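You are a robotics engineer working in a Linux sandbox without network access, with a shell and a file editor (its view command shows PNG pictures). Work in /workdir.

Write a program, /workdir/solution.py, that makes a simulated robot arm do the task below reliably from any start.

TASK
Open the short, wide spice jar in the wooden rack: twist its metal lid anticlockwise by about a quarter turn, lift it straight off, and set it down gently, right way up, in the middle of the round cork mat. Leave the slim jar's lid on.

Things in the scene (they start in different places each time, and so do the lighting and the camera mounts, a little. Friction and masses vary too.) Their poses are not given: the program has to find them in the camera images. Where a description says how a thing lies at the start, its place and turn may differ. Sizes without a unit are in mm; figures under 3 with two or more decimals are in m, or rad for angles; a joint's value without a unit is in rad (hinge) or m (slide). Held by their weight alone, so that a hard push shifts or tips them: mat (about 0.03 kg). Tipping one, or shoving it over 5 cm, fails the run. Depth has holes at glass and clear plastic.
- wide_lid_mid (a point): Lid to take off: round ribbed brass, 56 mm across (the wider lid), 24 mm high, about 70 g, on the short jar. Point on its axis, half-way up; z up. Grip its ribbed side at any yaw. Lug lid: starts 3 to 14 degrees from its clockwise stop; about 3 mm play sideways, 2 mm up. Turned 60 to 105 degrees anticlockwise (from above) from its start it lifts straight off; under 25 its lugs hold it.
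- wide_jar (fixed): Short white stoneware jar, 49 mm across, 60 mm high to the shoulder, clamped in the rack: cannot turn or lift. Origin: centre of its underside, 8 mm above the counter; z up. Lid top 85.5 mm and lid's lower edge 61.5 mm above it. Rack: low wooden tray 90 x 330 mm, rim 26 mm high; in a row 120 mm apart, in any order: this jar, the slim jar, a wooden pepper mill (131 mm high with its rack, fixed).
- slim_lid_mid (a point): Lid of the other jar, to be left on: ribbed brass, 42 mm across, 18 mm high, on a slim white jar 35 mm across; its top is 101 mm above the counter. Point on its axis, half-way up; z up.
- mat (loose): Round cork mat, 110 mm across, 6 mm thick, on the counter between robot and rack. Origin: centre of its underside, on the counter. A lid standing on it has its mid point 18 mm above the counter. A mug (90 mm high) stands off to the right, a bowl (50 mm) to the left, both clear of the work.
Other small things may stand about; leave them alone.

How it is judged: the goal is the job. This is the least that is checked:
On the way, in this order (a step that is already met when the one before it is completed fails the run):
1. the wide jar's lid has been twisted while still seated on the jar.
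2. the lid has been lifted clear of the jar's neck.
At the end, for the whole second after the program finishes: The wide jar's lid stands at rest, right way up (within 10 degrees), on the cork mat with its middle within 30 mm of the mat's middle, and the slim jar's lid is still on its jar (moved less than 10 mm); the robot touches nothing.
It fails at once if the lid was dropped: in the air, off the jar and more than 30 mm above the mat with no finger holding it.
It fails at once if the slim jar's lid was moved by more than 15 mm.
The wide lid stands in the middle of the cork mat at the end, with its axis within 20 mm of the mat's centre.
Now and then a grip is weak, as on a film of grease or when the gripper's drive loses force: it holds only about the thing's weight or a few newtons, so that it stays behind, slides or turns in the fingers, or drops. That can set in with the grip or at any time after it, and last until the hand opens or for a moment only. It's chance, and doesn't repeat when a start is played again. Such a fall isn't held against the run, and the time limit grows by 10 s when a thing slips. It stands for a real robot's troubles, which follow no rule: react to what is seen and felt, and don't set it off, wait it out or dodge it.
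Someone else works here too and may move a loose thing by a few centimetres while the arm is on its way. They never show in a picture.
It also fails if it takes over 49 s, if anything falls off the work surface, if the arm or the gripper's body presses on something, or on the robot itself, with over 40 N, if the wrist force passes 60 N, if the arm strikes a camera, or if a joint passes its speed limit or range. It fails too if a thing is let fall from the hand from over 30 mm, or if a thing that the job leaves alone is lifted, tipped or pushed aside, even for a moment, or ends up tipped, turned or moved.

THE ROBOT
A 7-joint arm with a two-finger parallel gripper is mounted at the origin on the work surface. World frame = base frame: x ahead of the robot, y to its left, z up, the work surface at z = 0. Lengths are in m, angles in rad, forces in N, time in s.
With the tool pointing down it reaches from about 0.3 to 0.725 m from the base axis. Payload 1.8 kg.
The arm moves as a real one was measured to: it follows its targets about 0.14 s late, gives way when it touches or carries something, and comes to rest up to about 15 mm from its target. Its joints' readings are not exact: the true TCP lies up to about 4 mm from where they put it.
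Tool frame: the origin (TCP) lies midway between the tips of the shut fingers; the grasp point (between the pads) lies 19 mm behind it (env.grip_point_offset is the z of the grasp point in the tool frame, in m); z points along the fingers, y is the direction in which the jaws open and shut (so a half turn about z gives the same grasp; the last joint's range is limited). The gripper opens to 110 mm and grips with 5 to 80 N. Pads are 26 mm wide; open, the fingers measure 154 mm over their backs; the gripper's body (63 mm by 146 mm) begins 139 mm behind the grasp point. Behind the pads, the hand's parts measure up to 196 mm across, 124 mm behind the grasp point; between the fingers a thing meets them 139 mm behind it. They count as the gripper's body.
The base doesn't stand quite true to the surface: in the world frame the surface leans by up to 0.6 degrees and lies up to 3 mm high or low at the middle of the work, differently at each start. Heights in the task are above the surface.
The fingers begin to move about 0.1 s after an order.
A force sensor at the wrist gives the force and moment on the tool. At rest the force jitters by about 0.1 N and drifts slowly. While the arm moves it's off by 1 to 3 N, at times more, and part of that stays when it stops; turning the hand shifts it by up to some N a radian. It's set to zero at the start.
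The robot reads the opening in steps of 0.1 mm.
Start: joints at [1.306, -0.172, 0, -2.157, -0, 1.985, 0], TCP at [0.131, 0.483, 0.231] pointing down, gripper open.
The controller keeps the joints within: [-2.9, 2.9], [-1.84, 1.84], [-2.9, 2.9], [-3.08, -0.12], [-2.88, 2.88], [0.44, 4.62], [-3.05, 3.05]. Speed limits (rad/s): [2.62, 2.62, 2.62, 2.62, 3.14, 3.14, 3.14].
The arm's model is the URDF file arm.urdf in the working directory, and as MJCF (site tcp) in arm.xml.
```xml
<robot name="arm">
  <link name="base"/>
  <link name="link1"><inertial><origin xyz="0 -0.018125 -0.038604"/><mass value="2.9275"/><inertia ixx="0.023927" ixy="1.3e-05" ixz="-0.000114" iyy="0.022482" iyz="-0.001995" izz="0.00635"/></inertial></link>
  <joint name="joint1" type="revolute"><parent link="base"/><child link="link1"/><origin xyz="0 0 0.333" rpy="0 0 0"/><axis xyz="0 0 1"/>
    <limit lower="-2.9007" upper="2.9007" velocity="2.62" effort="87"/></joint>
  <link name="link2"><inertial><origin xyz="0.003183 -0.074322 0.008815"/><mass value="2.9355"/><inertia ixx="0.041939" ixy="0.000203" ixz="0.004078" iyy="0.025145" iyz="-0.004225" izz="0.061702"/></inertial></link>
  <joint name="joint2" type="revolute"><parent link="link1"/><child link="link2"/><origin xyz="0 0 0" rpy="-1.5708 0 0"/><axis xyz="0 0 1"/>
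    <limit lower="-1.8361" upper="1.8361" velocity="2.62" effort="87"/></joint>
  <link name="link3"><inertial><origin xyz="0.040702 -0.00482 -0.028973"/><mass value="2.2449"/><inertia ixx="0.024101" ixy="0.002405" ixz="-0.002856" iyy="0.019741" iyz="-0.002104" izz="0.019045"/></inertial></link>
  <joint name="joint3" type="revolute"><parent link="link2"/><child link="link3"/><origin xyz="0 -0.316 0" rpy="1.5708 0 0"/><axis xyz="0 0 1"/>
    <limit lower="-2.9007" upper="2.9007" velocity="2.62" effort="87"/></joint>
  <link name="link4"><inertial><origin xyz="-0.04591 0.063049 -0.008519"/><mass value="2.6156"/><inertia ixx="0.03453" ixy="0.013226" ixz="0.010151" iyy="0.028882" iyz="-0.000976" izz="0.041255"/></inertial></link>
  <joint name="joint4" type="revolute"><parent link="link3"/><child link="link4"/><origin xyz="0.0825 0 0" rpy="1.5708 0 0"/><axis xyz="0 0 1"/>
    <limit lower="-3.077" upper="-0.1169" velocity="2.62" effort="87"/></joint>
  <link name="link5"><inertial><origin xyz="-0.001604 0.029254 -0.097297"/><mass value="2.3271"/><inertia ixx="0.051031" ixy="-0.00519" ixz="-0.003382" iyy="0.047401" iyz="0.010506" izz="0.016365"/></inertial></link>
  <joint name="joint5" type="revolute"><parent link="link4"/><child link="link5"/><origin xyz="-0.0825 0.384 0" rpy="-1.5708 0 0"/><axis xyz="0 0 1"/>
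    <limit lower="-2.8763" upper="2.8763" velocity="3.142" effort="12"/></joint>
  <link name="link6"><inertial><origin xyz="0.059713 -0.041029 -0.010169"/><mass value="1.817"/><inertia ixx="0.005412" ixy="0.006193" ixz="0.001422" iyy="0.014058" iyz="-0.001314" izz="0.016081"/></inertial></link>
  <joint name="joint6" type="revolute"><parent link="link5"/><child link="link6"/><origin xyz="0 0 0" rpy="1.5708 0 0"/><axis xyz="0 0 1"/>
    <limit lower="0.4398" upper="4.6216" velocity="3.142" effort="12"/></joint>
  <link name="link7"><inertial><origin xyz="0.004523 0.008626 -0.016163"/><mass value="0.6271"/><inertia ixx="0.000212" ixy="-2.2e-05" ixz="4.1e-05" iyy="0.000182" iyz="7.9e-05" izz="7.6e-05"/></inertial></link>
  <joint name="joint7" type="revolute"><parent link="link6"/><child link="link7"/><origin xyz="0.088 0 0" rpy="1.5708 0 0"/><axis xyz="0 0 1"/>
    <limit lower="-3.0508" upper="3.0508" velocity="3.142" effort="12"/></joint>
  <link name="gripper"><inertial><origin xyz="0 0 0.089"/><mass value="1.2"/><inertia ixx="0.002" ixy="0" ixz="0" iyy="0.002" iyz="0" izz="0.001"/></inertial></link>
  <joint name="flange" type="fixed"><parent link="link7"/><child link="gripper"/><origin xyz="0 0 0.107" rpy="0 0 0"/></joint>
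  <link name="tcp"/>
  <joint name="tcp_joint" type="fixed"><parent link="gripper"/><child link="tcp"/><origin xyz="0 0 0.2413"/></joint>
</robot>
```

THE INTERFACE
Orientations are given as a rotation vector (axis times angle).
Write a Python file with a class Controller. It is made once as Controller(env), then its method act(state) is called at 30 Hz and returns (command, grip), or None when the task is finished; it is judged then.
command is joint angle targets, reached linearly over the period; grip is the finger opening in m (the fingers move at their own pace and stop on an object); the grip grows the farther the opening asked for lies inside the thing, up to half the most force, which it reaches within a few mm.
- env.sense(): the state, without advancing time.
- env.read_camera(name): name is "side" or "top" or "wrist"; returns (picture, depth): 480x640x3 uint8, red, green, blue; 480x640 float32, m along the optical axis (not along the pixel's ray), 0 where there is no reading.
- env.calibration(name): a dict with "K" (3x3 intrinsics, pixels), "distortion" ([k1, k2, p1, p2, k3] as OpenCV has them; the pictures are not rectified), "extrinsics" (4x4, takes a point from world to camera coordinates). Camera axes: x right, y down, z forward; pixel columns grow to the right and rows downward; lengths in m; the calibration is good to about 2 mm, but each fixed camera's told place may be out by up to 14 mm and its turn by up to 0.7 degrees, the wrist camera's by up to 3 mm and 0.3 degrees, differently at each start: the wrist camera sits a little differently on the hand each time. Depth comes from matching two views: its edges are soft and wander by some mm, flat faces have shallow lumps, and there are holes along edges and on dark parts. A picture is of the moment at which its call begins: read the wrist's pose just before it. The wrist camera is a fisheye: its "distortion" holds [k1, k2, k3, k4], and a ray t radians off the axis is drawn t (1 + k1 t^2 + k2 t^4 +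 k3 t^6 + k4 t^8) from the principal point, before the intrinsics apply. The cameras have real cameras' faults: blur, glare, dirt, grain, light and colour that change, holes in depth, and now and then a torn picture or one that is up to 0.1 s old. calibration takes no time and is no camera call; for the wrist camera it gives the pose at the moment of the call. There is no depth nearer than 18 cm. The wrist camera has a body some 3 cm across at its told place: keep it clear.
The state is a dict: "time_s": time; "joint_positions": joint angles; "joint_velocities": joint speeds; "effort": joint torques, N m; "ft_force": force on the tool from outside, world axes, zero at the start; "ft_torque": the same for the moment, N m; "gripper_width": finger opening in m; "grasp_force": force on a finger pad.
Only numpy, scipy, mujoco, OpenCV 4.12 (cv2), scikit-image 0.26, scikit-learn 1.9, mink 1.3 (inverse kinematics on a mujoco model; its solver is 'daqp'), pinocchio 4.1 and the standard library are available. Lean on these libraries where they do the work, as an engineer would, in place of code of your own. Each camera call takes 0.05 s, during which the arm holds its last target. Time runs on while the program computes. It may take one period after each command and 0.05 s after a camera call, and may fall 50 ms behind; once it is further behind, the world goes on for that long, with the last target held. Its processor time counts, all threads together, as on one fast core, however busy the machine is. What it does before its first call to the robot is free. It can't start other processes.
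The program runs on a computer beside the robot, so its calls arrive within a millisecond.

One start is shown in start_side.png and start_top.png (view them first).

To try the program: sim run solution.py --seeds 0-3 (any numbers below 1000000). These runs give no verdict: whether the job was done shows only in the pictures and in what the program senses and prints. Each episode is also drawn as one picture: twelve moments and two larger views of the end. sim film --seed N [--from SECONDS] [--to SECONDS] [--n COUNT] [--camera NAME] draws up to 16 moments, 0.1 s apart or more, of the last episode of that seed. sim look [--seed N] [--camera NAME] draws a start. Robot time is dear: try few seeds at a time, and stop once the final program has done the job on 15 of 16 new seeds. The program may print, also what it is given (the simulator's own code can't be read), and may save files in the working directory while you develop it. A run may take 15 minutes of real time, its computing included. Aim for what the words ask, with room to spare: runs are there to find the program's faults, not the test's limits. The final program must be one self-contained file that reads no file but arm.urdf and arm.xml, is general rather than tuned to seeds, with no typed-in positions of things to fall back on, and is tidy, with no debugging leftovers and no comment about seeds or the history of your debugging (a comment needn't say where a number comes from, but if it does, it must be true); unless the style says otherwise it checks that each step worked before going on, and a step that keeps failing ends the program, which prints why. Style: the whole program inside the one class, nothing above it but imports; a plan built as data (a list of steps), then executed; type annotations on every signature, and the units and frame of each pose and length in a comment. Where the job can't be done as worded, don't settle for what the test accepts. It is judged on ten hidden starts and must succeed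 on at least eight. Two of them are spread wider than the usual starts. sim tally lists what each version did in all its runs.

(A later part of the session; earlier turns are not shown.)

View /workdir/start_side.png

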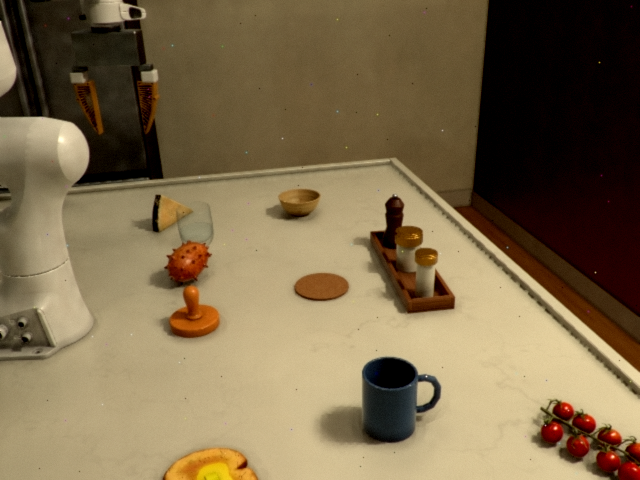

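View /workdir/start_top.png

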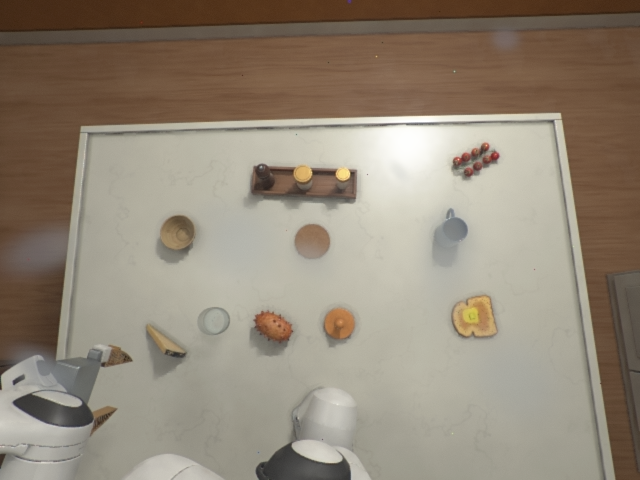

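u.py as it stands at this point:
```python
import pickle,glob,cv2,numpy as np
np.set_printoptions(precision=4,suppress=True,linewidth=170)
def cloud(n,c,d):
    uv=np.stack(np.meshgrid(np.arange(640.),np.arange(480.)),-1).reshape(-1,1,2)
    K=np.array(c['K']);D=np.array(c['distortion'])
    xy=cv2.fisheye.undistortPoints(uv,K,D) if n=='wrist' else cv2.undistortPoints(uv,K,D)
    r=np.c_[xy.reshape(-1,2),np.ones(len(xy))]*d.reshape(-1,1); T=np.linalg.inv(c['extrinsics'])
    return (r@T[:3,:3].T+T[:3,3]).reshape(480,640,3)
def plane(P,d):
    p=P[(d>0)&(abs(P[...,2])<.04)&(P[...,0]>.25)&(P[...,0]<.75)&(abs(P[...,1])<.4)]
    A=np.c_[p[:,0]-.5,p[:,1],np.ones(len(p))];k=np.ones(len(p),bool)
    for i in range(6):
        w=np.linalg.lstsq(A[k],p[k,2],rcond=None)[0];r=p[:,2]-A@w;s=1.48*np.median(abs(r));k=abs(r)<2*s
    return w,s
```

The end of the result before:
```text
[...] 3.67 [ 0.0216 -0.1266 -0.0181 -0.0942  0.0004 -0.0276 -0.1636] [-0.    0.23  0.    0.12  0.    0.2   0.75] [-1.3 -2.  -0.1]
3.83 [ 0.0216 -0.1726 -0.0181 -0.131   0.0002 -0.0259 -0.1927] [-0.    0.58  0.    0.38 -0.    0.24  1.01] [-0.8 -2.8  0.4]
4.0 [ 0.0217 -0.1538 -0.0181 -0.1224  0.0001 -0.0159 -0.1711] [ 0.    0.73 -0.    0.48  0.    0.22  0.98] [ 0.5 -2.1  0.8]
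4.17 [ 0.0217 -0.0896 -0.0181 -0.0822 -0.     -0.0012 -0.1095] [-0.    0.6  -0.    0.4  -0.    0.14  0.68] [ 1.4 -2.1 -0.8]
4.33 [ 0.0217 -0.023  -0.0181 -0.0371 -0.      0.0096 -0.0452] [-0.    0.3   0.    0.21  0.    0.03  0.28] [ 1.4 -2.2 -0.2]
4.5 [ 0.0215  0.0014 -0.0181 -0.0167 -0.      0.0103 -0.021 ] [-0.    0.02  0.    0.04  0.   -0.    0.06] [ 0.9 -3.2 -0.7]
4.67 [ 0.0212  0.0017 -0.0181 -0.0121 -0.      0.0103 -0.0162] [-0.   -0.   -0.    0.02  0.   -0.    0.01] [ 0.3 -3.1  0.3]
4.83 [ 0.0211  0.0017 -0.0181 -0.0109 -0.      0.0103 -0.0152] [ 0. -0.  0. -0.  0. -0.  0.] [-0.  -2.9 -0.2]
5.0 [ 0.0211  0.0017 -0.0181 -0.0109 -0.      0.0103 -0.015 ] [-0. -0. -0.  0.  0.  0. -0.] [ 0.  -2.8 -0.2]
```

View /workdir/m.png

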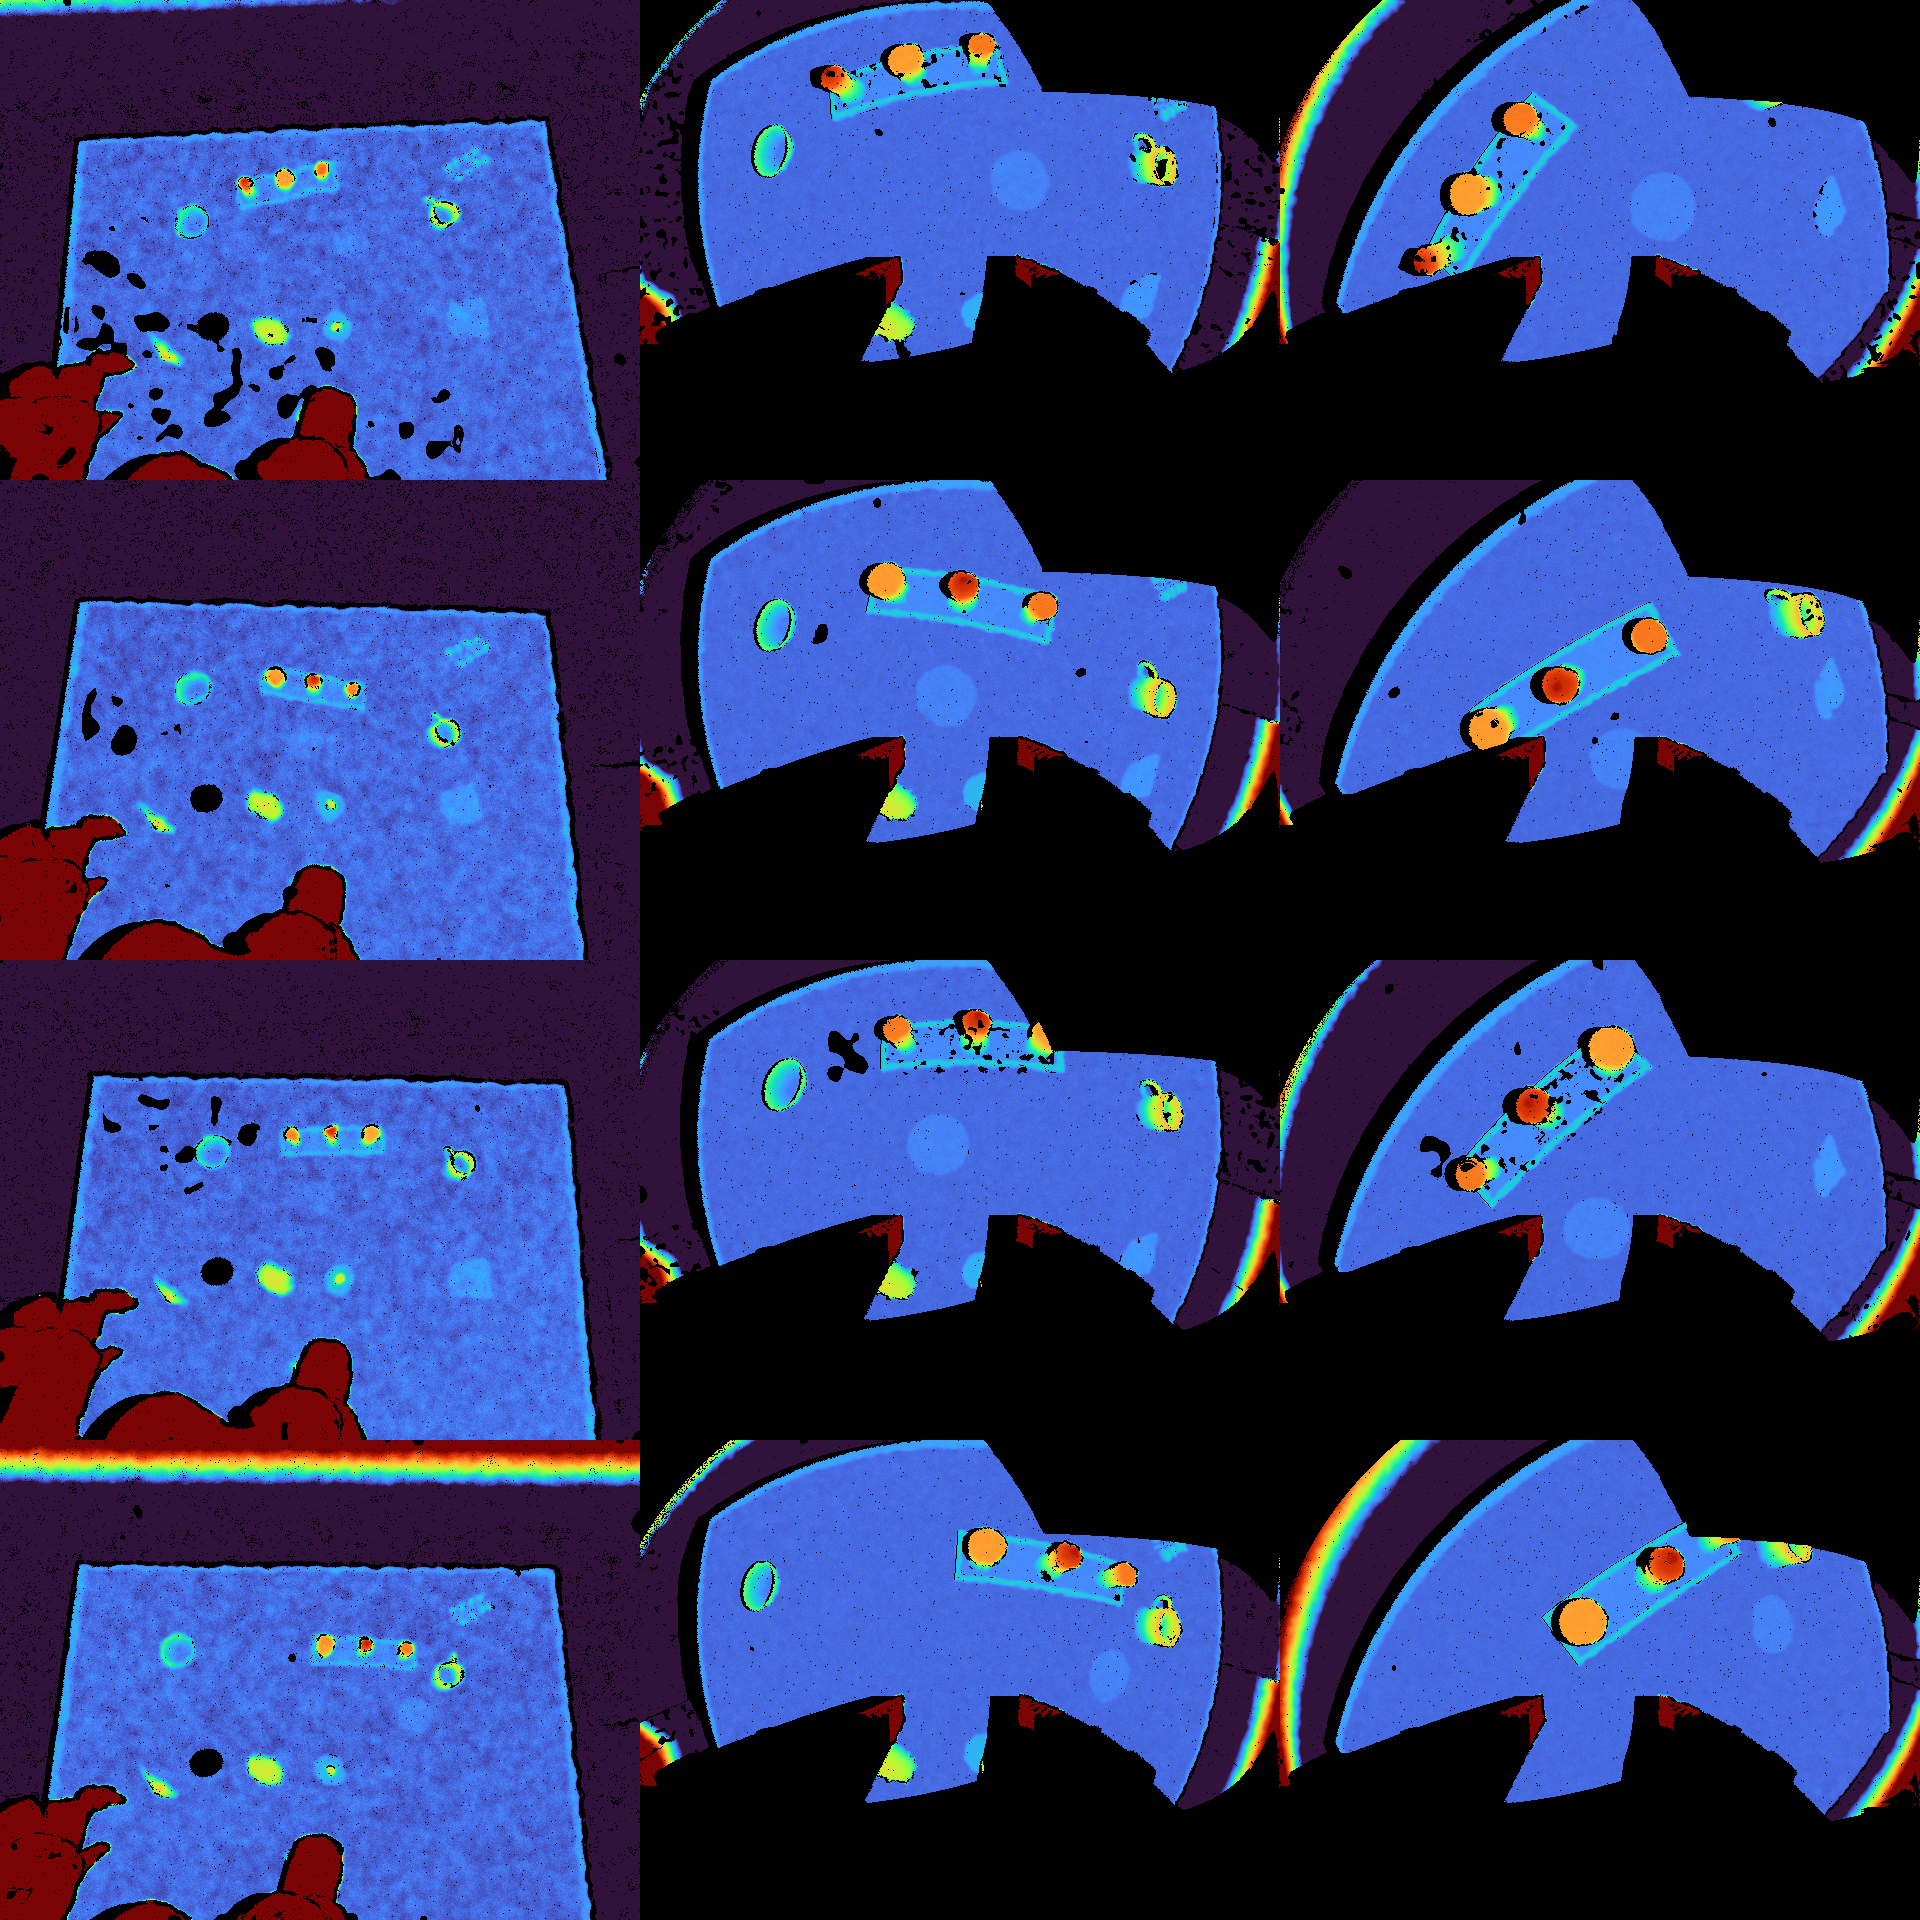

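```bash
cd /workdir; cat > solution.py <<'E'
from collections import Counter, deque
from collections.abc import Callable, Generator
from itertools import permutations
from typing import Any, NamedTuple

import cv2
import mink
import mujoco
import numpy as np
from scipy import ndimage
from scipy.optimize import least_squares
from scipy.spatial.transform import Rotation


class Controller:
    """Twists the lid off the wide spice jar and stands it on the cork mat.

    Units are m, rad, N and s. "World" is the robot's base frame (z up). "Tool" has its origin
    at the TCP, z along the fingers and y along the jaws' travel. A "height" is measured up from
    the counter as the camera sees it.
    """

    Command = tuple[np.ndarray, float]  # joint targets (rad), finger opening (m)
    Motion = Generator[Command, None, None]
    Outcome = Generator[Command, None, str | None]  # ends with None, or with why it failed

    class Step(NamedTuple):
        name: str
        action: Callable[[], "Controller.Outcome"]
        resume_at: str  # the step to go back to after a failure
        attempts: int

    class Scan(NamedTuple):
        points: np.ndarray  # per pixel, m, world; NaN without a reading
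        height: np.ndarray  # per pixel, m above the counter; NaN without a reading

    class Disc(NamedTuple):
        centre: np.ndarray  # middle of the top face, m, world
        normal: np.ndarray  # upward unit normal of that face, world
        height: float  # of the centre, m above the counter

    # Sizes of the things, m.
    LID_RADIUS = 0.028
    LID_THICKNESS = 0.024
    SEATED_HEIGHT = 0.0935  # top of the wide lid on its jar, above the counter
    MAT_RADIUS = 0.055
    MAT_THICKNESS = 0.006
    RACK_PITCH = 0.120

    # Finger openings and the grip's depth, m, tool.
    WIDE_OPEN = 0.110
    AJAR = 0.084
    SQUEEZE = 0.047
    GRIP_DEPTH = 0.019  # tips below the lid's top; the lid still meets the mat before they do

    # Motion.
    PERIOD = 1 / 30  # s
    LAG_TICKS = 5  # periods by which the arm trails its target
    LOOKOUT_Z = 0.23  # TCP level for an overview, m, world
    TRAVEL_Z = 0.16  # TCP level that clears the pepper mill, m, world
    LIFT = 0.036  # rise that takes the lid clear of the neck, m, world z
    FULL_TWIST = np.radians(86)
    EXTRA_TWIST = np.radians(40)  # too small to skip the 45 degrees over which the lid is free

    # Checks.
    FIRM_GRIP = 15.0  # N on a pad
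    LUG_FORCE = 9.0  # N of pull that shows the lugs still hold
    TOUCH_FORCE = 3.5  # N that show the lid has landed
    BUMP_FORCE = 12.0  # N that show the fingers have met something
    CENTRED = 0.012  # greatest offset of the lid from the mat's middle, m, world xy

    # ------------------------------------------------------------------ plan

    def __init__(self, env: Any) -> None:
        self.env = env
        model = mujoco.MjModel.from_xml_path("arm.xml")
        self.measured = mink.Configuration(model)
        self.commanded = mink.Configuration(model)
        self.tool_task = mink.FrameTask("tcp", "site", position_cost=1.0, orientation_cost=0.3)
        self.posture_task = mink.PostureTask(model, cost=[0, 0, 0.02, 0, 0, 0, 0])
        speeds = {model.joint(i).name: 1.8 for i in range(model.njnt)}  # rad/s
        self.limits = [mink.ConfigurationLimit(model, min_distance_from_limits=0.05),
                       mink.VelocityLimit(model, speeds)]

        self.update(env.sense())
        self.commanded.update(self.measured.q)
        self.posture_task.set_target(self.measured.q)
        self.goal, self.goal_turn = self.tcp, self.tcp_turn  # wanted TCP pose, m, world
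        self.trim = np.zeros(6)  # added to the goal against friction and sag, m and rad, world
        self.past_goals = deque([(self.goal, self.goal_turn)], maxlen=self.LAG_TICKS + 1)
        self.opening = self.WIDE_OPEN  # m
        self.rays: dict[str, np.ndarray] = {}  # per camera and pixel, at unit depth, camera frame

        self.rack_centre: np.ndarray | None = None  # m, world xy
        self.rack_yaw = 0.0  # heading across the rack, away from the robot, rad, world
        self.mat: Controller.Disc | None = None
        self.lid: Controller.Disc | None = None
        self.twisted = False
        self.failures: Counter[str] = Counter()

        self.program = self.execute([
            self.Step("find rack", self.find_rack, resume_at="find rack", attempts=6),
            self.Step("find mat", self.find_mat, resume_at="find mat", attempts=5),
            self.Step("find lid", self.find_lid, resume_at="find lid", attempts=5),
            self.Step("aim", self.aim, resume_at="find lid", attempts=4),
            self.Step("grip", self.grip, resume_at="aim", attempts=4),
            self.Step("twist", self.twist, resume_at="aim", attempts=3),
            self.Step("lift", self.lift, resume_at="aim", attempts=4),
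            self.Step("carry", self.carry, resume_at="find lid", attempts=3),
            self.Step("centre", self.centre, resume_at="centre", attempts=5),
            self.Step("set down", self.set_down, resume_at="inspect", attempts=3),
            self.Step("inspect", self.inspect, resume_at="aim", attempts=3),
        ])

    def act(self, state: dict[str, Any]) -> Command | None:
        self.update(state)
        return next(self.program, None)

    def execute(self, plan: list[Step]) -> Motion:
        """Runs the steps in order, going back after a failure until a step runs out of tries."""
        names = [step.name for step in plan]
        index = 0
        while index < len(plan):
            step = plan[index]
            problem = yield from step.action()
            if problem is None:
                index += 1
                continue
            self.failures[step.name] += 1
            if self.failures[step.name] >= step.attempts:
                print(f"Giving up: '{step.name}' failed {step.attempts} times: {problem}.")
                return
            print(f"{self.state['time_s']:.1f} s: '{step.name}' failed: {problem}.")
            index = names.index(step.resume_at)
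        print(f"Done: the lid stands {1000 * self.off_centre():.1f} mm from the mat's middle.")

    # ------------------------------------------------------------------ steps

    def find_rack(self) -> Outcome:
        """Places the rack roughly, from the two fixed cameras in turn."""
        yield from self.hold(self.PERIOD)
        row = self.detect_row(self.scan(("top", "side")[self.failures["find rack"] % 2]))
        if row is None:
            return "no row of three tall things in view"
        self.rack_centre = row.mean(axis=0)
        along = row[2] - row[0]  # m, world xy
        across = np.array([along[1], -along[0]])
        across *= np.sign(across @ self.rack_centre)
        self.rack_yaw = float(np.arctan2(across[1], across[0]))
        return None

    def find_mat(self) -> Outcome:
        yield from self.go_to_lookout(self.failures["find mat"])
        self.mat = self.detect_mat(self.scan("wrist"))
        return None if self.mat else "no mat in view"

    def find_lid(self) -> Outcome:
        """Looks for the lid from where the hand is, then from a lookout."""
        lid = self.detect_lid(self.scan("wrist"))
        if lid is None:
            yield from self.go_to_lookout(self.failures["find lid"])
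            lid = self.detect_lid(self.scan("wrist"))
        if lid is None:
            return "no wide lid in view that is the right way up"
        self.lid = lid
        return None

    def aim(self) -> Outcome:
        """Measures the lid from close above and lines the open hand up on its axis."""
        self.opening = self.WIDE_OPEN
        turn = self.pointing_down(self.rack_yaw - self.FULL_TWIST / 2)
        yield from self.travel(np.r_[self.lid.centre[:2], self.TRAVEL_Z], turn)
        scan = self.scan("wrist")
        lid = self.detect_lid(scan)
        if lid is None:
            return "the lid is not below the hand"
        self.lid = lid
        if np.linalg.norm(lid.centre[:2] - self.goal[:2]) > 0.02:
            yield from self.travel(np.r_[lid.centre[:2], self.TRAVEL_Z], turn)
            scan = self.scan("wrist")
            self.lid = self.detect_lid(scan) or lid
        turn = self.free_grasp(scan, turn)
        if turn is None:
            return "there is no room for the fingers round the lid"
        self.opening = self.AJAR
        if (turn * self.goal_turn.inv()).magnitude() > 0.05:
            yield from self.move(self.goal, turn)
        yield from self.move(self.lid.centre + turn.apply([0, 0, -0.012]), turn, speed=0.12)
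        arrived = yield from self.settle(0.001)
        return None if arrived else "the arm does not reach the lid's axis"

    def grip(self) -> Outcome:
        """Lowers the fingers round the lid and closes them on it."""
        target = self.lid.centre + self.goal_turn.apply([0, 0, self.GRIP_DEPTH])  # m, world
        bumped = yield from self.feel_towards(target, 0.04, self.BUMP_FORCE)
        if bumped:
            return "the fingers met something on the way down"
        yield from self.settle(0.001)
        self.opening = self.SQUEEZE
        yield from self.hold(0.9, trimming=False)
        if not self.holding() or self.state["grasp_force"] < self.FIRM_GRIP:
            yield from self.let_go()
            return "the grip is empty or weak"
        self.accept_position()
        return None

    def twist(self) -> Outcome:
        """Gives the quarter turn once; whatever a slip leaves undone is made up while lifting."""
        if self.twisted or not self.on_jar():
            return None
        self.twisted = True
        turned = yield from self.turn_lid(self.FULL_TWIST)
        if not turned:
            yield from self.let_go()
            return "the lid did not follow the turn"
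        return None

    def lift(self) -> Outcome:
        """Lifts the lid straight up, turning it further for as long as its lugs hold it."""
        seat = self.goal  # m, world
        for turns_left in (2, 1, 0):
            caught = yield from self.feel_towards(seat + [0, 0, 0.012], 0.02, self.LUG_FORCE)
            if not caught:
                caught = yield from self.feel_towards(seat + [0, 0, self.LIFT], 0.05, self.LUG_FORCE)
            if not caught:
                break
            yield from self.feel_towards(seat, 0.02, self.LUG_FORCE + self.BUMP_FORCE)
            yield from self.settle(0.001)
            if not (turns_left and self.on_jar() and (yield from self.turn_lid(self.EXTRA_TWIST))):
                yield from self.let_go()
                return "the lid does not come free"
        yield from self.hold(0.2)
        if not self.holding():
            yield from self.let_go()
            return "the lid stayed behind"
        return None

    def carry(self) -> Outcome:
        """Takes the lid out square to the rack, past its neighbours, and on over the mat."""
        level = max(self.goal[2], self.SEATED_HEIGHT)  # m, world z
        if level - self.goal[2] > 0.005:
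            yield from self.move(np.r_[self.goal[:2], level], keep_going=self.holding)
        across = np.array([np.cos(self.rack_yaw), np.sin(self.rack_yaw)])  # unit, world xy
        way_out = max(0.0, 0.10 + across @ (self.goal[:2] - self.rack_centre))  # m
        for spot in (self.goal[:2] - way_out * across, self.mat.centre[:2]):  # m, world xy
            yield from self.move(np.r_[spot, level], keep_going=self.holding)
        if not self.holding():
            yield from self.let_go()
            return "the lid slipped out of the fingers"
        return None

    def centre(self) -> Outcome:
        """Checks that the hand is over the mat, which someone may have moved."""
        yield from self.hold(0.3)
        mat = self.detect_mat(self.scan("wrist"))
        if mat is None:
            yield from self.go_to_lookout(self.failures["centre"])
            mat = self.detect_mat(self.scan("wrist"))
            if mat is None:
                return "the mat is out of view"
            yield from self.travel(np.r_[mat.centre[:2], self.TRAVEL_Z], self.goal_turn)
        self.mat = mat
        yield from self.move(mat.centre + [0, 0, 0.03], speed=0.12, keep_going=self.holding)
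        yield from self.settle(0.002)
        self.mat = self.detect_mat(self.scan("wrist")) or mat
        if np.linalg.norm(self.mat.centre[:2] - mat.centre[:2]) > self.CENTRED / 2:
            return "the mat has moved"
        return None

    def set_down(self) -> Outcome:
        """Lowers the lid until the mat bears it, and only then opens the hand."""
        if not self.holding():
            yield from self.let_go()
            return "the lid slipped out of the fingers"
        target = self.mat.centre - [0, 0, 0.008]  # beyond any possible touch, m, world
        landed = yield from self.feel_towards(target, 0.018, self.TOUCH_FORCE)
        yield from self.let_go()
        return None if landed else "the lid was not felt to land"

    def inspect(self) -> Outcome:
        """Backs off upwards and checks that the lid stands level in the middle of the mat."""
        yield from self.move(np.r_[self.goal[:2], self.mat.centre[2] + 0.06], speed=0.1)
        self.opening = self.WIDE_OPEN
        yield from self.travel(np.r_[self.goal[:2], self.TRAVEL_Z], self.goal_turn)
        for _ in range(3):
            scan = self.scan("wrist")
            self.mat = self.detect_mat(scan) or self.mat
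            lid = self.detect_lid(scan)
            if lid:
                break
        else:
            return "the lid is not in view"
        self.lid = lid
        if self.off_centre() > self.CENTRED or lid.normal[2] < np.cos(np.radians(8)):
            return "the lid does not stand level in the middle of the mat"
        return None

    # ------------------------------------------------------------------ state

    def update(self, state: dict[str, Any]) -> None:
        self.state = state
        self.force = np.asarray(state["ft_force"])  # on the tool, N, world
        self.measured.update(np.asarray(state["joint_positions"]))
        pose = self.measured.get_transform_frame_to_world("tcp", "site").as_matrix()
        self.tcp, self.tcp_turn = pose[:3, 3], Rotation.from_matrix(pose[:3, :3])  # m, world

    def holding(self) -> bool:
        """Whether something as wide as the lid keeps the fingers apart."""
        return abs(self.state["gripper_width"] - 2 * self.LID_RADIUS) < 0.006

    def on_jar(self) -> bool:
        return abs(self.lid.height - self.SEATED_HEIGHT) < 0.005

    def off_centre(self) -> float:
        """Distance from the lid's axis to the mat's middle, as last seen, m, world xy."""
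        return float(np.linalg.norm(self.lid.centre[:2] - self.mat.centre[:2]))

    # ------------------------------------------------------------------ motion

    @staticmethod
    def pointing_down(yaw: float) -> Rotation:
        """Tool orientation in the world with the fingers down and tool x at this yaw (rad)."""
        return Rotation.from_euler("xz", [np.pi, yaw])

    def command(self, trimming: bool = True) -> Command:
        """One period's command for the goal pose; trimming integrates the tracking error away."""
        self.past_goals.append((self.goal, self.goal_turn))
        if trimming:
            due, due_turn = self.past_goals[0]  # where the TCP should be by now, m, world
            error = np.r_[due - self.tcp, (due_turn * self.tcp_turn.inv()).as_rotvec()]
            bound = np.repeat([0.004, 0.012], 3)  # m, rad
            self.trim += 3.5 * self.PERIOD * np.clip(error, -bound, bound)
            self.trim = np.clip(self.trim, -5 * bound, 5 * bound)
        turn = Rotation.from_rotvec(self.trim[3:]) * self.goal_turn
        self.tool_task.set_target(mink.SE3.from_rotation_and_translation(
            mink.SO3.from_matrix(turn.as_matrix()), self.goal + self.trim[:3]))
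        velocity = mink.solve_ik(self.commanded, [self.tool_task, self.posture_task],
                                 self.PERIOD, "daqp", damping=1e-4, limits=self.limits)
        self.commanded.integrate_inplace(velocity, self.PERIOD)
        return self.commanded.q, self.opening

    def accept_position(self) -> None:
        """Makes the TCP's present position the goal, without changing what the arm is told."""
        self.trim[:3] += self.goal - self.tcp
        self.goal = self.tcp
        self.past_goals.clear()

    def hold(self, seconds: float, trimming: bool = True) -> Motion:
        for _ in range(round(seconds / self.PERIOD)):
            yield self.command(trimming)

    def ease(self, seconds: float) -> np.ndarray:
        """Share of a move done after each period, starting and ending at rest."""
        share = np.linspace(0, 1, int(np.ceil(seconds / self.PERIOD)) + 1)[1:]
        return (1 - np.cos(np.pi * share)) / 2

    def move(self, target: np.ndarray, turn: Rotation | None = None, speed: float = 0.25,
             keep_going: Callable[[], bool] | None = None) -> Motion:
        """Moves the TCP straight to a pose (m, world) at up to the given mean speed (m/s)."""
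        start, start_turn = self.goal, self.goal_turn
        swing = np.zeros(3) if turn is None else (turn * start_turn.inv()).as_rotvec()  # world
        seconds = 0.2 + max(np.linalg.norm(target - start) / speed, np.linalg.norm(swing))
        for share in self.ease(seconds):
            if keep_going and not keep_going():
                return
            self.goal = start + share * (target - start)
            self.goal_turn = Rotation.from_rotvec(share * swing) * start_turn
            yield self.command()

    def travel(self, target: np.ndarray, turn: Rotation) -> Motion:
        """Rises above the things, moves to a pose (m, world) and comes to rest for a picture."""
        if self.goal[2] < self.TRAVEL_Z - 0.005:
            yield from self.move(np.r_[self.goal[:2], self.TRAVEL_Z])
        yield from self.move(target, turn, speed=0.3)
        yield from self.hold(0.4)

    def go_to_lookout(self, attempt: int) -> Motion:
        """Goes to look over the counter in front of the rack, from a new spot at each attempt."""
        # From the rack's centre, m: across it away from the robot, and along it to the left.
        offsets = [(-0.19, 0.0), (-0.12, -0.12), (-0.12, 0.12), (-0.27, -0.1), (-0.27, 0.1)]
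        offset = Rotation.from_euler("z", self.rack_yaw).apply([*offsets[attempt], 0])  # m, world
        yield from self.travel(np.r_[self.rack_centre, self.LOOKOUT_Z] + offset,
                               self.pointing_down(self.rack_yaw))

    def settle(self, tolerance: float) -> Generator[Command, None, bool]:
        """Waits for the TCP to come within a tolerance (m) of the goal; False if it stays far."""
        for _ in range(round(1.5 / self.PERIOD)):
            yield self.command()
            still = np.abs(self.state["joint_velocities"]).max() < 0.03
            if still and np.linalg.norm(self.goal - self.tcp) < tolerance:
                break
        return bool(np.linalg.norm(self.goal - self.tcp) < 4 * tolerance)

    def feel_towards(self, target: np.ndarray, speed: float,
                     limit: float) -> Generator[Command, None, bool]:
        """Creeps (m/s) to a point (m, world); stops with True once resisted by the limit (N)."""
        start, unloaded = self.goal, self.force
        distance = max(np.linalg.norm(target - start), 1e-6)  # m
        for tick in range(1, int(distance / speed / self.PERIOD) + 2):
            self.goal = start + min(1.0, tick * self.PERIOD * speed / distance) * (target - start)
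            yield self.command()
            if (unloaded - self.force) @ (target - start) / distance > limit:
                self.goal = self.tcp
                self.past_goals.clear()
                return True
        return False

    def turn_lid(self, angle: float) -> Generator[Command, None, bool]:
        """Turns the held lid anticlockwise (rad, about world z); True if the hand got there."""
        start_turn = self.goal_turn
        for share in self.ease(0.3 + angle / 0.9):
            self.goal_turn = Rotation.from_euler("z", share * angle) * start_turn
            yield self.command(trimming=False)
        yield from self.hold(0.3, trimming=False)
        self.accept_position()
        return self.holding() and (self.goal_turn * self.tcp_turn.inv()).magnitude() < 0.15

    def let_go(self) -> Motion:
        self.opening = self.AJAR
        yield from self.hold(0.6, trimming=False)

    # ------------------------------------------------------------------ perception

    def scan(self, camera: str) -> Scan:
        """Takes a depth picture and measures its points against the counter's plane."""
        calibration = self.env.calibration(camera)
        depth = cv2.medianBlur(self.env.read_camera(camera)[1], 5)  # m along the optical axis
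        depth[depth == 0] = np.nan
        if camera not in self.rays:
            pixels = np.indices(depth.shape, np.float32)[::-1].reshape(2, -1).T.copy()[:, None]
            undistort = cv2.fisheye.undistortPoints if camera == "wrist" else cv2.undistortPoints
            flat = undistort(pixels, np.array(calibration["K"]), np.array(calibration["distortion"]))
            self.rays[camera] = np.dstack([flat.reshape(*depth.shape, 2), np.ones_like(depth)])
        to_world = np.linalg.inv(calibration["extrinsics"])[:3]
        points = cv2.transform(self.rays[camera] * depth[..., None], to_world)  # m, world

        low = points[::6, ::6].reshape(-1, 3)
        low = low[(np.abs(low[:, 2]) < 0.04) & (np.hypot(low[:, 0], low[:, 1]) < 0.85)]
        if len(low) < 100:
            return self.Scan(points, np.full_like(depth, np.nan))
        origin, normal = self.fit_plane(low)
        return self.Scan(points, points @ normal.astype(np.float32) - float(origin @ normal))

    @staticmethod
    def fit_plane(points: np.ndarray) -> tuple[np.ndarray, np.ndarray]:
        """A point (m) and the upward unit normal of the plane most points lie in, all world."""
        kept = points = points.astype(float)
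        for _ in range(5):
            origin = kept.mean(axis=0)
            normal = np.linalg.eigh(np.cov(kept.T))[1][:, 0]
            gap = np.abs((points - origin) @ normal)  # m
            kept = points[gap <= 3 * np.median(gap)]
        return origin, normal if normal[2] > 0 else -normal

    @staticmethod
    def fit_circle(rim: np.ndarray) -> tuple[np.ndarray, float, float]:
        """Centre (m), radius (m) and share seen of a circle through 2D points, in their frame."""
        def misfit(circle: np.ndarray) -> np.ndarray:
            return np.linalg.norm(rim - circle[:2], axis=1) - circle[2]

        middle = rim.mean(axis=0, dtype=float)
        guess = np.r_[middle, np.linalg.norm(rim - middle, axis=1).mean()]
        fit = least_squares(misfit, guess, loss="soft_l1", f_scale=0.0005, max_nfev=30)
        spokes = rim[np.abs(fit.fun) < 0.0025] - fit.x[:2]
        sectors = np.unique(np.arctan2(spokes[:, 1], spokes[:, 0]) // np.radians(15))
        return fit.x[:2], float(fit.x[2]), len(sectors) / 24

    @staticmethod
    def patches(mask: np.ndarray, least: int) -> list[tuple[np.ndarray, np.ndarray]]:
        """Pixel rows and columns of each connected patch with at least so many pixels."""
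        labels = cv2.connectedComponents(mask.astype(np.uint8))[1]
        found = ndimage.value_indices(labels, ignore_value=0).values()
        return [patch for patch in found if len(patch[0]) >= least]

    def detect_row(self, scan: Scan) -> np.ndarray | None:
        """Places (m, world xy) of the three slender things that best match the rack's row."""
        tops = [scan.points[patch][:, :2]
                for patch in self.patches((scan.height > 0.07) & (scan.height < 0.15), 15)]
        spots = [top.mean(axis=0, dtype=float) for top in tops
                 if top.std(axis=0).max() < 0.025 and np.linalg.norm(top[0]) < 0.95]
        best, least_misfit = None, 0.05  # m
        for first, middle, last in permutations(spots, 3):
            misfit = (abs(np.linalg.norm(last - first) - 2 * self.RACK_PITCH)
                      + np.linalg.norm(first + last - 2 * middle))
            if misfit < least_misfit:
                best, least_misfit = np.array([first, middle, last]), misfit
        return best

    def detect_mat(self, scan: Scan) -> Disc | None:
        """Finds the mat by the part of its rim that is seen to step down to the counter."""
        kernel = np.ones((5, 5), np.uint8)
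        raised = np.abs(scan.height - self.MAT_THICKNESS - 0.001) < 0.004
        raised = cv2.morphologyEx(raised.astype(np.uint8), cv2.MORPH_OPEN, kernel)
        by_counter = cv2.dilate((scan.height < self.MAT_THICKNESS / 2).astype(np.uint8), None) > 0
        best, most_seen = None, 0.3
        for patch in self.patches(raised, 300):
            face, height = scan.points[patch], float(np.median(scan.height[patch]))
            rim = face[by_counter[patch], :2]  # m, world xy
            if len(rim) < 40 or abs(height - self.MAT_THICKNESS) > 0.002:
                continue
            centre, radius, seen = self.fit_circle(rim)
            if abs(radius - self.MAT_RADIUS) < 0.005 and seen > most_seen:
                best = self.Disc(np.r_[centre, np.median(face[:, 2])], np.array([0, 0, 1.0]), height)
                most_seen = seen
        return best

    def detect_lid(self, scan: Scan) -> Disc | None:
        """Finds the wide lid, on the jar or off it, as a raised flat face of the right size."""
        normals = np.cross(cv2.Sobel(scan.points, -1, 1, 0, ksize=5),
                           cv2.Sobel(scan.points, -1, 0, 1, ksize=5))
        facing_up = np.abs(normals[..., 2]) > np.hypot(normals[..., 0], normals[..., 1])
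        raised = (scan.height > 0.012) & (scan.height < 0.125)
        best, most_seen = None, 0.6
        for patch in self.patches(facing_up & raised, 120):
            origin, normal = self.fit_plane(scan.points[patch])
            if not 0.010 < np.linalg.norm(scan.points[patch].std(axis=0)) < self.LID_RADIUS:
                continue
            tilt = Rotation.align_vectors([normal], [[0, 0, 1]])[0]
            window = tuple(slice(max(0, index.min() - 12), index.max() + 13) for index in patch)
            local = (scan.points[window] - origin) @ tilt.as_matrix()  # m, the face's own frame
            face = (np.abs(local[..., 2]) < 0.003) & (np.linalg.norm(local, axis=2) < 0.042)
            rim = face & ~ndimage.binary_erosion(ndimage.binary_fill_holes(face))
            if rim.sum() < 30:
                continue
            centre, radius, seen = self.fit_circle(local[rim][:, :2])
            inside = np.linalg.norm(local[..., :2] - centre, axis=2) < 0.7 * radius
            hollow = (inside & face).sum() < 0.6 * inside.sum()
            if abs(radius - self.LID_RADIUS) < 0.003 and seen > most_seen and not hollow:
                best = self.Disc(origin + tilt.apply([*centre, 0]), normal,
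                                 float(np.median(scan.height[window][face])))
                most_seen = seen
        return best

    def free_grasp(self, scan: Scan, preferred: Rotation) -> Rotation | None:
        """The orientation (world) along the lid's axis, nearest the preferred, that hits nothing."""
        if self.lid.normal[2] < np.cos(np.radians(6)):
            preferred = Rotation.align_vectors([self.lid.normal], [[0, 0, 1]])[0] * preferred
        around = scan.points[::2, ::2].reshape(-1, 3) - self.lid.centre  # m, world axes
        around = around[(np.linalg.norm(around[:, :2], axis=1) < 0.15)
                        & (around[:, 2] < self.tcp[2] - self.lid.centre[2] - 0.015)]
        for degrees in sorted(range(-90, 90, 10), key=abs):
            turn = preferred * Rotation.from_euler("z", degrees, degrees=True)
            x, y, z = turn.inv().apply(around).T  # from the lid's top, m, tool axes
            in_the_way = ((np.abs(x) < 0.017) & (z < self.GRIP_DEPTH)
                          & (np.abs(y) > self.AJAR / 2 - 0.004) & (np.abs(y) < self.AJAR / 2 + 0.026))
            if in_the_way.sum() < 5:
                return turn
        return None
E
cat > dbg_tail.py <<'E'

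import pickle, time
Base = Controller
class Controller(Base):
    def __init__(s, env):
        s.log=[]; s.rec=[]; s.cur=''
        class E:
            def sense(_): return env.sense()
            def calibration(_, n): _.c=env.calibration(n); return _.c
            def read_camera(_, n):
                r=env.read_camera(n); s.rec.append((n,_.c,r[0],r[1].copy(),s.state,s.cur)); return r
        super().__init__(E())
    def execute(s, plan):
        def wrap(st):
            def f():
                s.cur=st.name; s.marks.append('%s@%.1f'%(st.name,s.state['time_s']))
                return (yield from st.action())
            return st._replace(action=f)
        s.marks=[]
        yield from super().execute([wrap(p) for p in plan])
    def act(s, st):
        r=super().act(st)
        s.log.append((s.cur,st,s.goal.copy(),s.tcp.copy(),s.goal_turn.as_rotvec(),s.tcp_turn.as_rotvec(),s.trim.copy()))
        if r is None:
            print(' '.join(s.marks)); fn='data/r_%d.pkl'%(time.time()*1000); print(fn)
            pickle.dump((s.rec,s.log),open(fn,'wb'))
        return r
E
cat > off.py <<'E'
from u import *
import sys,time,solution
class Env:
    def sense(s): return s.r[4]
    def calibration(s,n): return s.r[1]
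    def read_camera(s,n): return s.r[2],s.r[3].copy()
fc=solution.Controller.fit_circle
fits=[]
def f2(r):
    o=fc(r); fits.append((round(o[1]*1000,1),round(o[2],2))); return o
solution.Controller.fit_circle=staticmethod(f2)
for f in sys.argv[1:]:
    rec,log=pickle.load(open(f,'rb')); e=Env(); e.r=rec[0]; c=solution.Controller(e); print(f)
    for r in rec:
        e.r=r; fits.clear(); t=time.process_time(); sc=c.scan(r[0])
        if r[0]!='wrist': o=c.detect_row(sc); o=None if o is None else o.ravel()
        else:
            m=c.detect_mat(sc); l=c.detect_lid(sc); o='mat %s lid %s'%(m and m.centre, l and (str(l.centre),round(float(np.degrees(np.arccos(l.normal[2]))),1),round(l.height,4)))
        print(' ',r[0],r[5] if isinstance(r[5],str) else '',o,fits,'%.0fms'%(1000*(time.process_time()-t)))
E
OMP_NUM_THREADS=1 python off.py data/p_*
```

```text
data/p_1799187869334.pkl
  top  [ 0.7239 -0.0048  0.7024  0.1096  0.6817  0.2303] [] 62ms
  top  [ 0.7229 -0.0042  0.7039  0.1108  0.6774  0.2279] [] 18ms
  top  [ 0.7227 -0.0053  0.7034  0.1101  0.6804  0.2267] [] 18ms
  side  [ 0.6923  0.1901  0.7099  0.0676  0.732  -0.0413] [] 55ms
  side  [ 0.6908  0.1881  0.7086  0.0715  0.7326 -0.0448] [] 18ms
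  wrist  mat None lid None [] 62ms
  wrist  mat [ 0.5145 -0.1063  0.0069] lid ('[0.7114 0.0905 0.0921]', 0.5, 0.0939) [(53.4, 1.0), (20.3, 0.96), (26.4, 1.0), (25.4, 0.5), (24.6, 0.62)] 42ms
  wrist  mat [ 0.5148 -0.1062  0.0068] lid ('[0.7117 0.0898 0.0919]', 1.4, 0.0936) [(53.4, 1.0), (20.2, 1.0), (26.2, 1.0), (91.6, 0.17), (26.1, 0.46), (24.6, 0.75)] 45ms
  top  [ 0.7257 -0.0056  0.7029  0.1117  0.6796  0.2292] [] 12ms
  side  [ 0.6964  0.1932  0.7087  0.0696  0.7325 -0.0416] [] 12ms
  wrist  mat [ 0.517  -0.107   0.0071] lid ('[0.7137 0.0895 0.0929]', 0.1, 0.0939) [(53.7, 1.0), (19.5, 1.0), (26.4, 1.0)] 34ms
  wrist  mat [ 0.5166 -0.1065  0.0071] lid ('[0.7136 0.0895 0.0929]', 0.4, 0.0938) [(53.8, 1.0), (19.4, 1.0), (26.7, 1.0)] 34ms
data/p_1799187886262.pkl
  top  [ 0.6459  0.125   0.6297  0.0088  0.6122 -0.1089] [] 46ms
  top  [ 0.6488  0.1239  0.6339  0.0094  0.6115 -0.111 ] [] 15ms
  top  [ 0.6459  0.1233  0.6313  0.0102  0.6117 -0.1118] [] 14ms
  side  None [] 39ms
  side  None [] 11ms
  wrist  mat None lid None [(26.6, 0.33)] 62ms
  wrist  mat [0.4457 0.0273 0.0031] lid ('[0.6389 0.1179 0.0917]', 0.8, 0.0942) [(53.8, 0.96), (26.8, 1.0), (13.6, 1.0), (20.4, 1.0), (28.1, 0.42), (24.0, 0.79)] 47ms
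  wrist  mat [0.4454 0.0275 0.0031] lid ('[0.6394 0.1184 0.0917]', 0.8, 0.0941) [(54.1, 1.0), (26.4, 0.96), (14.3, 1.0), (20.4, 1.0), (28.1, 0.42), (23.6, 0.67)] 42ms
  top  None [] 11ms
  side  [ 0.6626  0.1088  0.6249  0.0007  0.6054 -0.1191] [] 12ms
  wrist  mat [0.4609 0.0193 0.0039] lid ('[0.6391 0.1187 0.0926]', 0.5, 0.0945) [(54.0, 0.62), (20.6, 0.92), (13.6, 1.0), (26.1, 0.96)] 37ms
  wrist  mat [0.4619 0.0194 0.0038] lid ('[0.6386 0.1179 0.0927]', 0.8, 0.0946) [(53.4, 0.62), (20.6, 1.0), (13.4, 1.0), (25.1, 0.83)] 38ms
data/p_1799187900721.pkl
  top  [ 0.6978 -0.1446  0.6931 -0.024   0.6854  0.0947] [] 50ms
  top  [ 0.6931 -0.1443  0.6916 -0.0234  0.6887  0.0962] [] 12ms
  top  [ 0.6969 -0.1424  0.6926 -0.026   0.6845  0.0948] [] 11ms
  side  [ 0.6934  0.0972  0.6968 -0.0214  0.6915 -0.1501] [] 40ms
  side  [ 0.6914  0.0976  0.6975 -0.0203  0.6956 -0.142 ] [] 11ms
  wrist  mat None lid None [(83.8, 0.21), (115.5, 0.12)] 73ms
  wrist  mat [0.5029 0.0415 0.0062] lid ('[0.2458 0.1211 0.0664]', 16.6, 0.0681) [(53.9, 1.0), (19.4, 0.92), (28.6, 0.58), (27.3, 0.33), (25.4, 0.75)] 39ms
  wrist  mat [0.5031 0.0413 0.0062] lid None [(53.8, 1.0), (19.8, 0.96), (28.0, 0.42), (24.8, 0.75)] 33ms
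  top  [ 0.6878  0.0951  0.6905 -0.0245  0.6962 -0.141 ] [] 11ms
  side  [ 0.6941  0.0984  0.6986 -0.0213  0.697  -0.1409] [] 12ms
  wrist  mat [0.5039 0.0409 0.0065] lid ('[ 0.6963 -0.1391  0.0961]', 0.5, 0.0938) [(53.1, 0.96), (26.6, 1.0), (251.4, 0.08), (14.1, 1.0), (117803.3, 0.04), (19.0, 0.88), (28.2, 0.42)] 52ms
  wrist  mat [0.5036 0.0415 0.0065] lid ('[ 0.6959 -0.1393  0.096 ]', 0.1, 0.0937) [(53.2, 1.0), (26.8, 1.0), (257.0, 0.08), (32.8, 0.42), (14.2, 1.0), (24.1, 0.5), (19.3, 1.0), (27.3, 0.5)] 51ms
data/p_1799187915455.pkl
  top  [ 0.6182 -0.0324  0.6124 -0.152   0.608  -0.2742] [] 39ms
  top  [ 0.6196 -0.0314  0.6112 -0.1504  0.6077 -0.2731] [] 12ms
  top  [ 0.6173 -0.0324  0.6116 -0.146   0.6086 -0.2737] [] 12ms
  side  None [] 41ms
  side  [ 0.6208 -0.0393  0.6144 -0.1549  0.6129 -0.2714] [] 13ms
  wrist  mat None lid None [(109.6, 0.12)] 65ms
  wrist  mat [ 0.4189 -0.3119  0.0129] lid ('[ 0.6238 -0.0346  0.0985]', 0.2, 0.0937) [(52.8, 1.0), (26.4, 1.0), (19.5, 1.0), (27.2, 0.33), (24.3, 0.67)] 44ms
  wrist  mat [ 0.418  -0.3117  0.0129] lid ('[ 0.6238 -0.0352  0.0984]', 1.0, 0.0936) [(53.6, 1.0), (27.0, 1.0), (13.2, 0.88), (19.2, 0.92), (27.6, 0.42), (25.2, 0.67)] 54ms
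  top  [ 0.631  -0.0388  0.6114 -0.1495  0.6085 -0.2739] [] 16ms
  side  None [] 14ms
  wrist  mat [ 0.4194 -0.3115  0.0125] lid ('[ 0.6227 -0.0353  0.0989]', 0.6, 0.0937) [(53.7, 0.96), (14.4, 1.0), (27.0, 1.0)] 41ms
  wrist  mat [ 0.4192 -0.3113  0.0125] lid ('[ 0.6227 -0.0352  0.0988]', 0.6, 0.0936) [(54.1, 1.0), (13.3, 1.0), (27.0, 1.0)] 40ms
```

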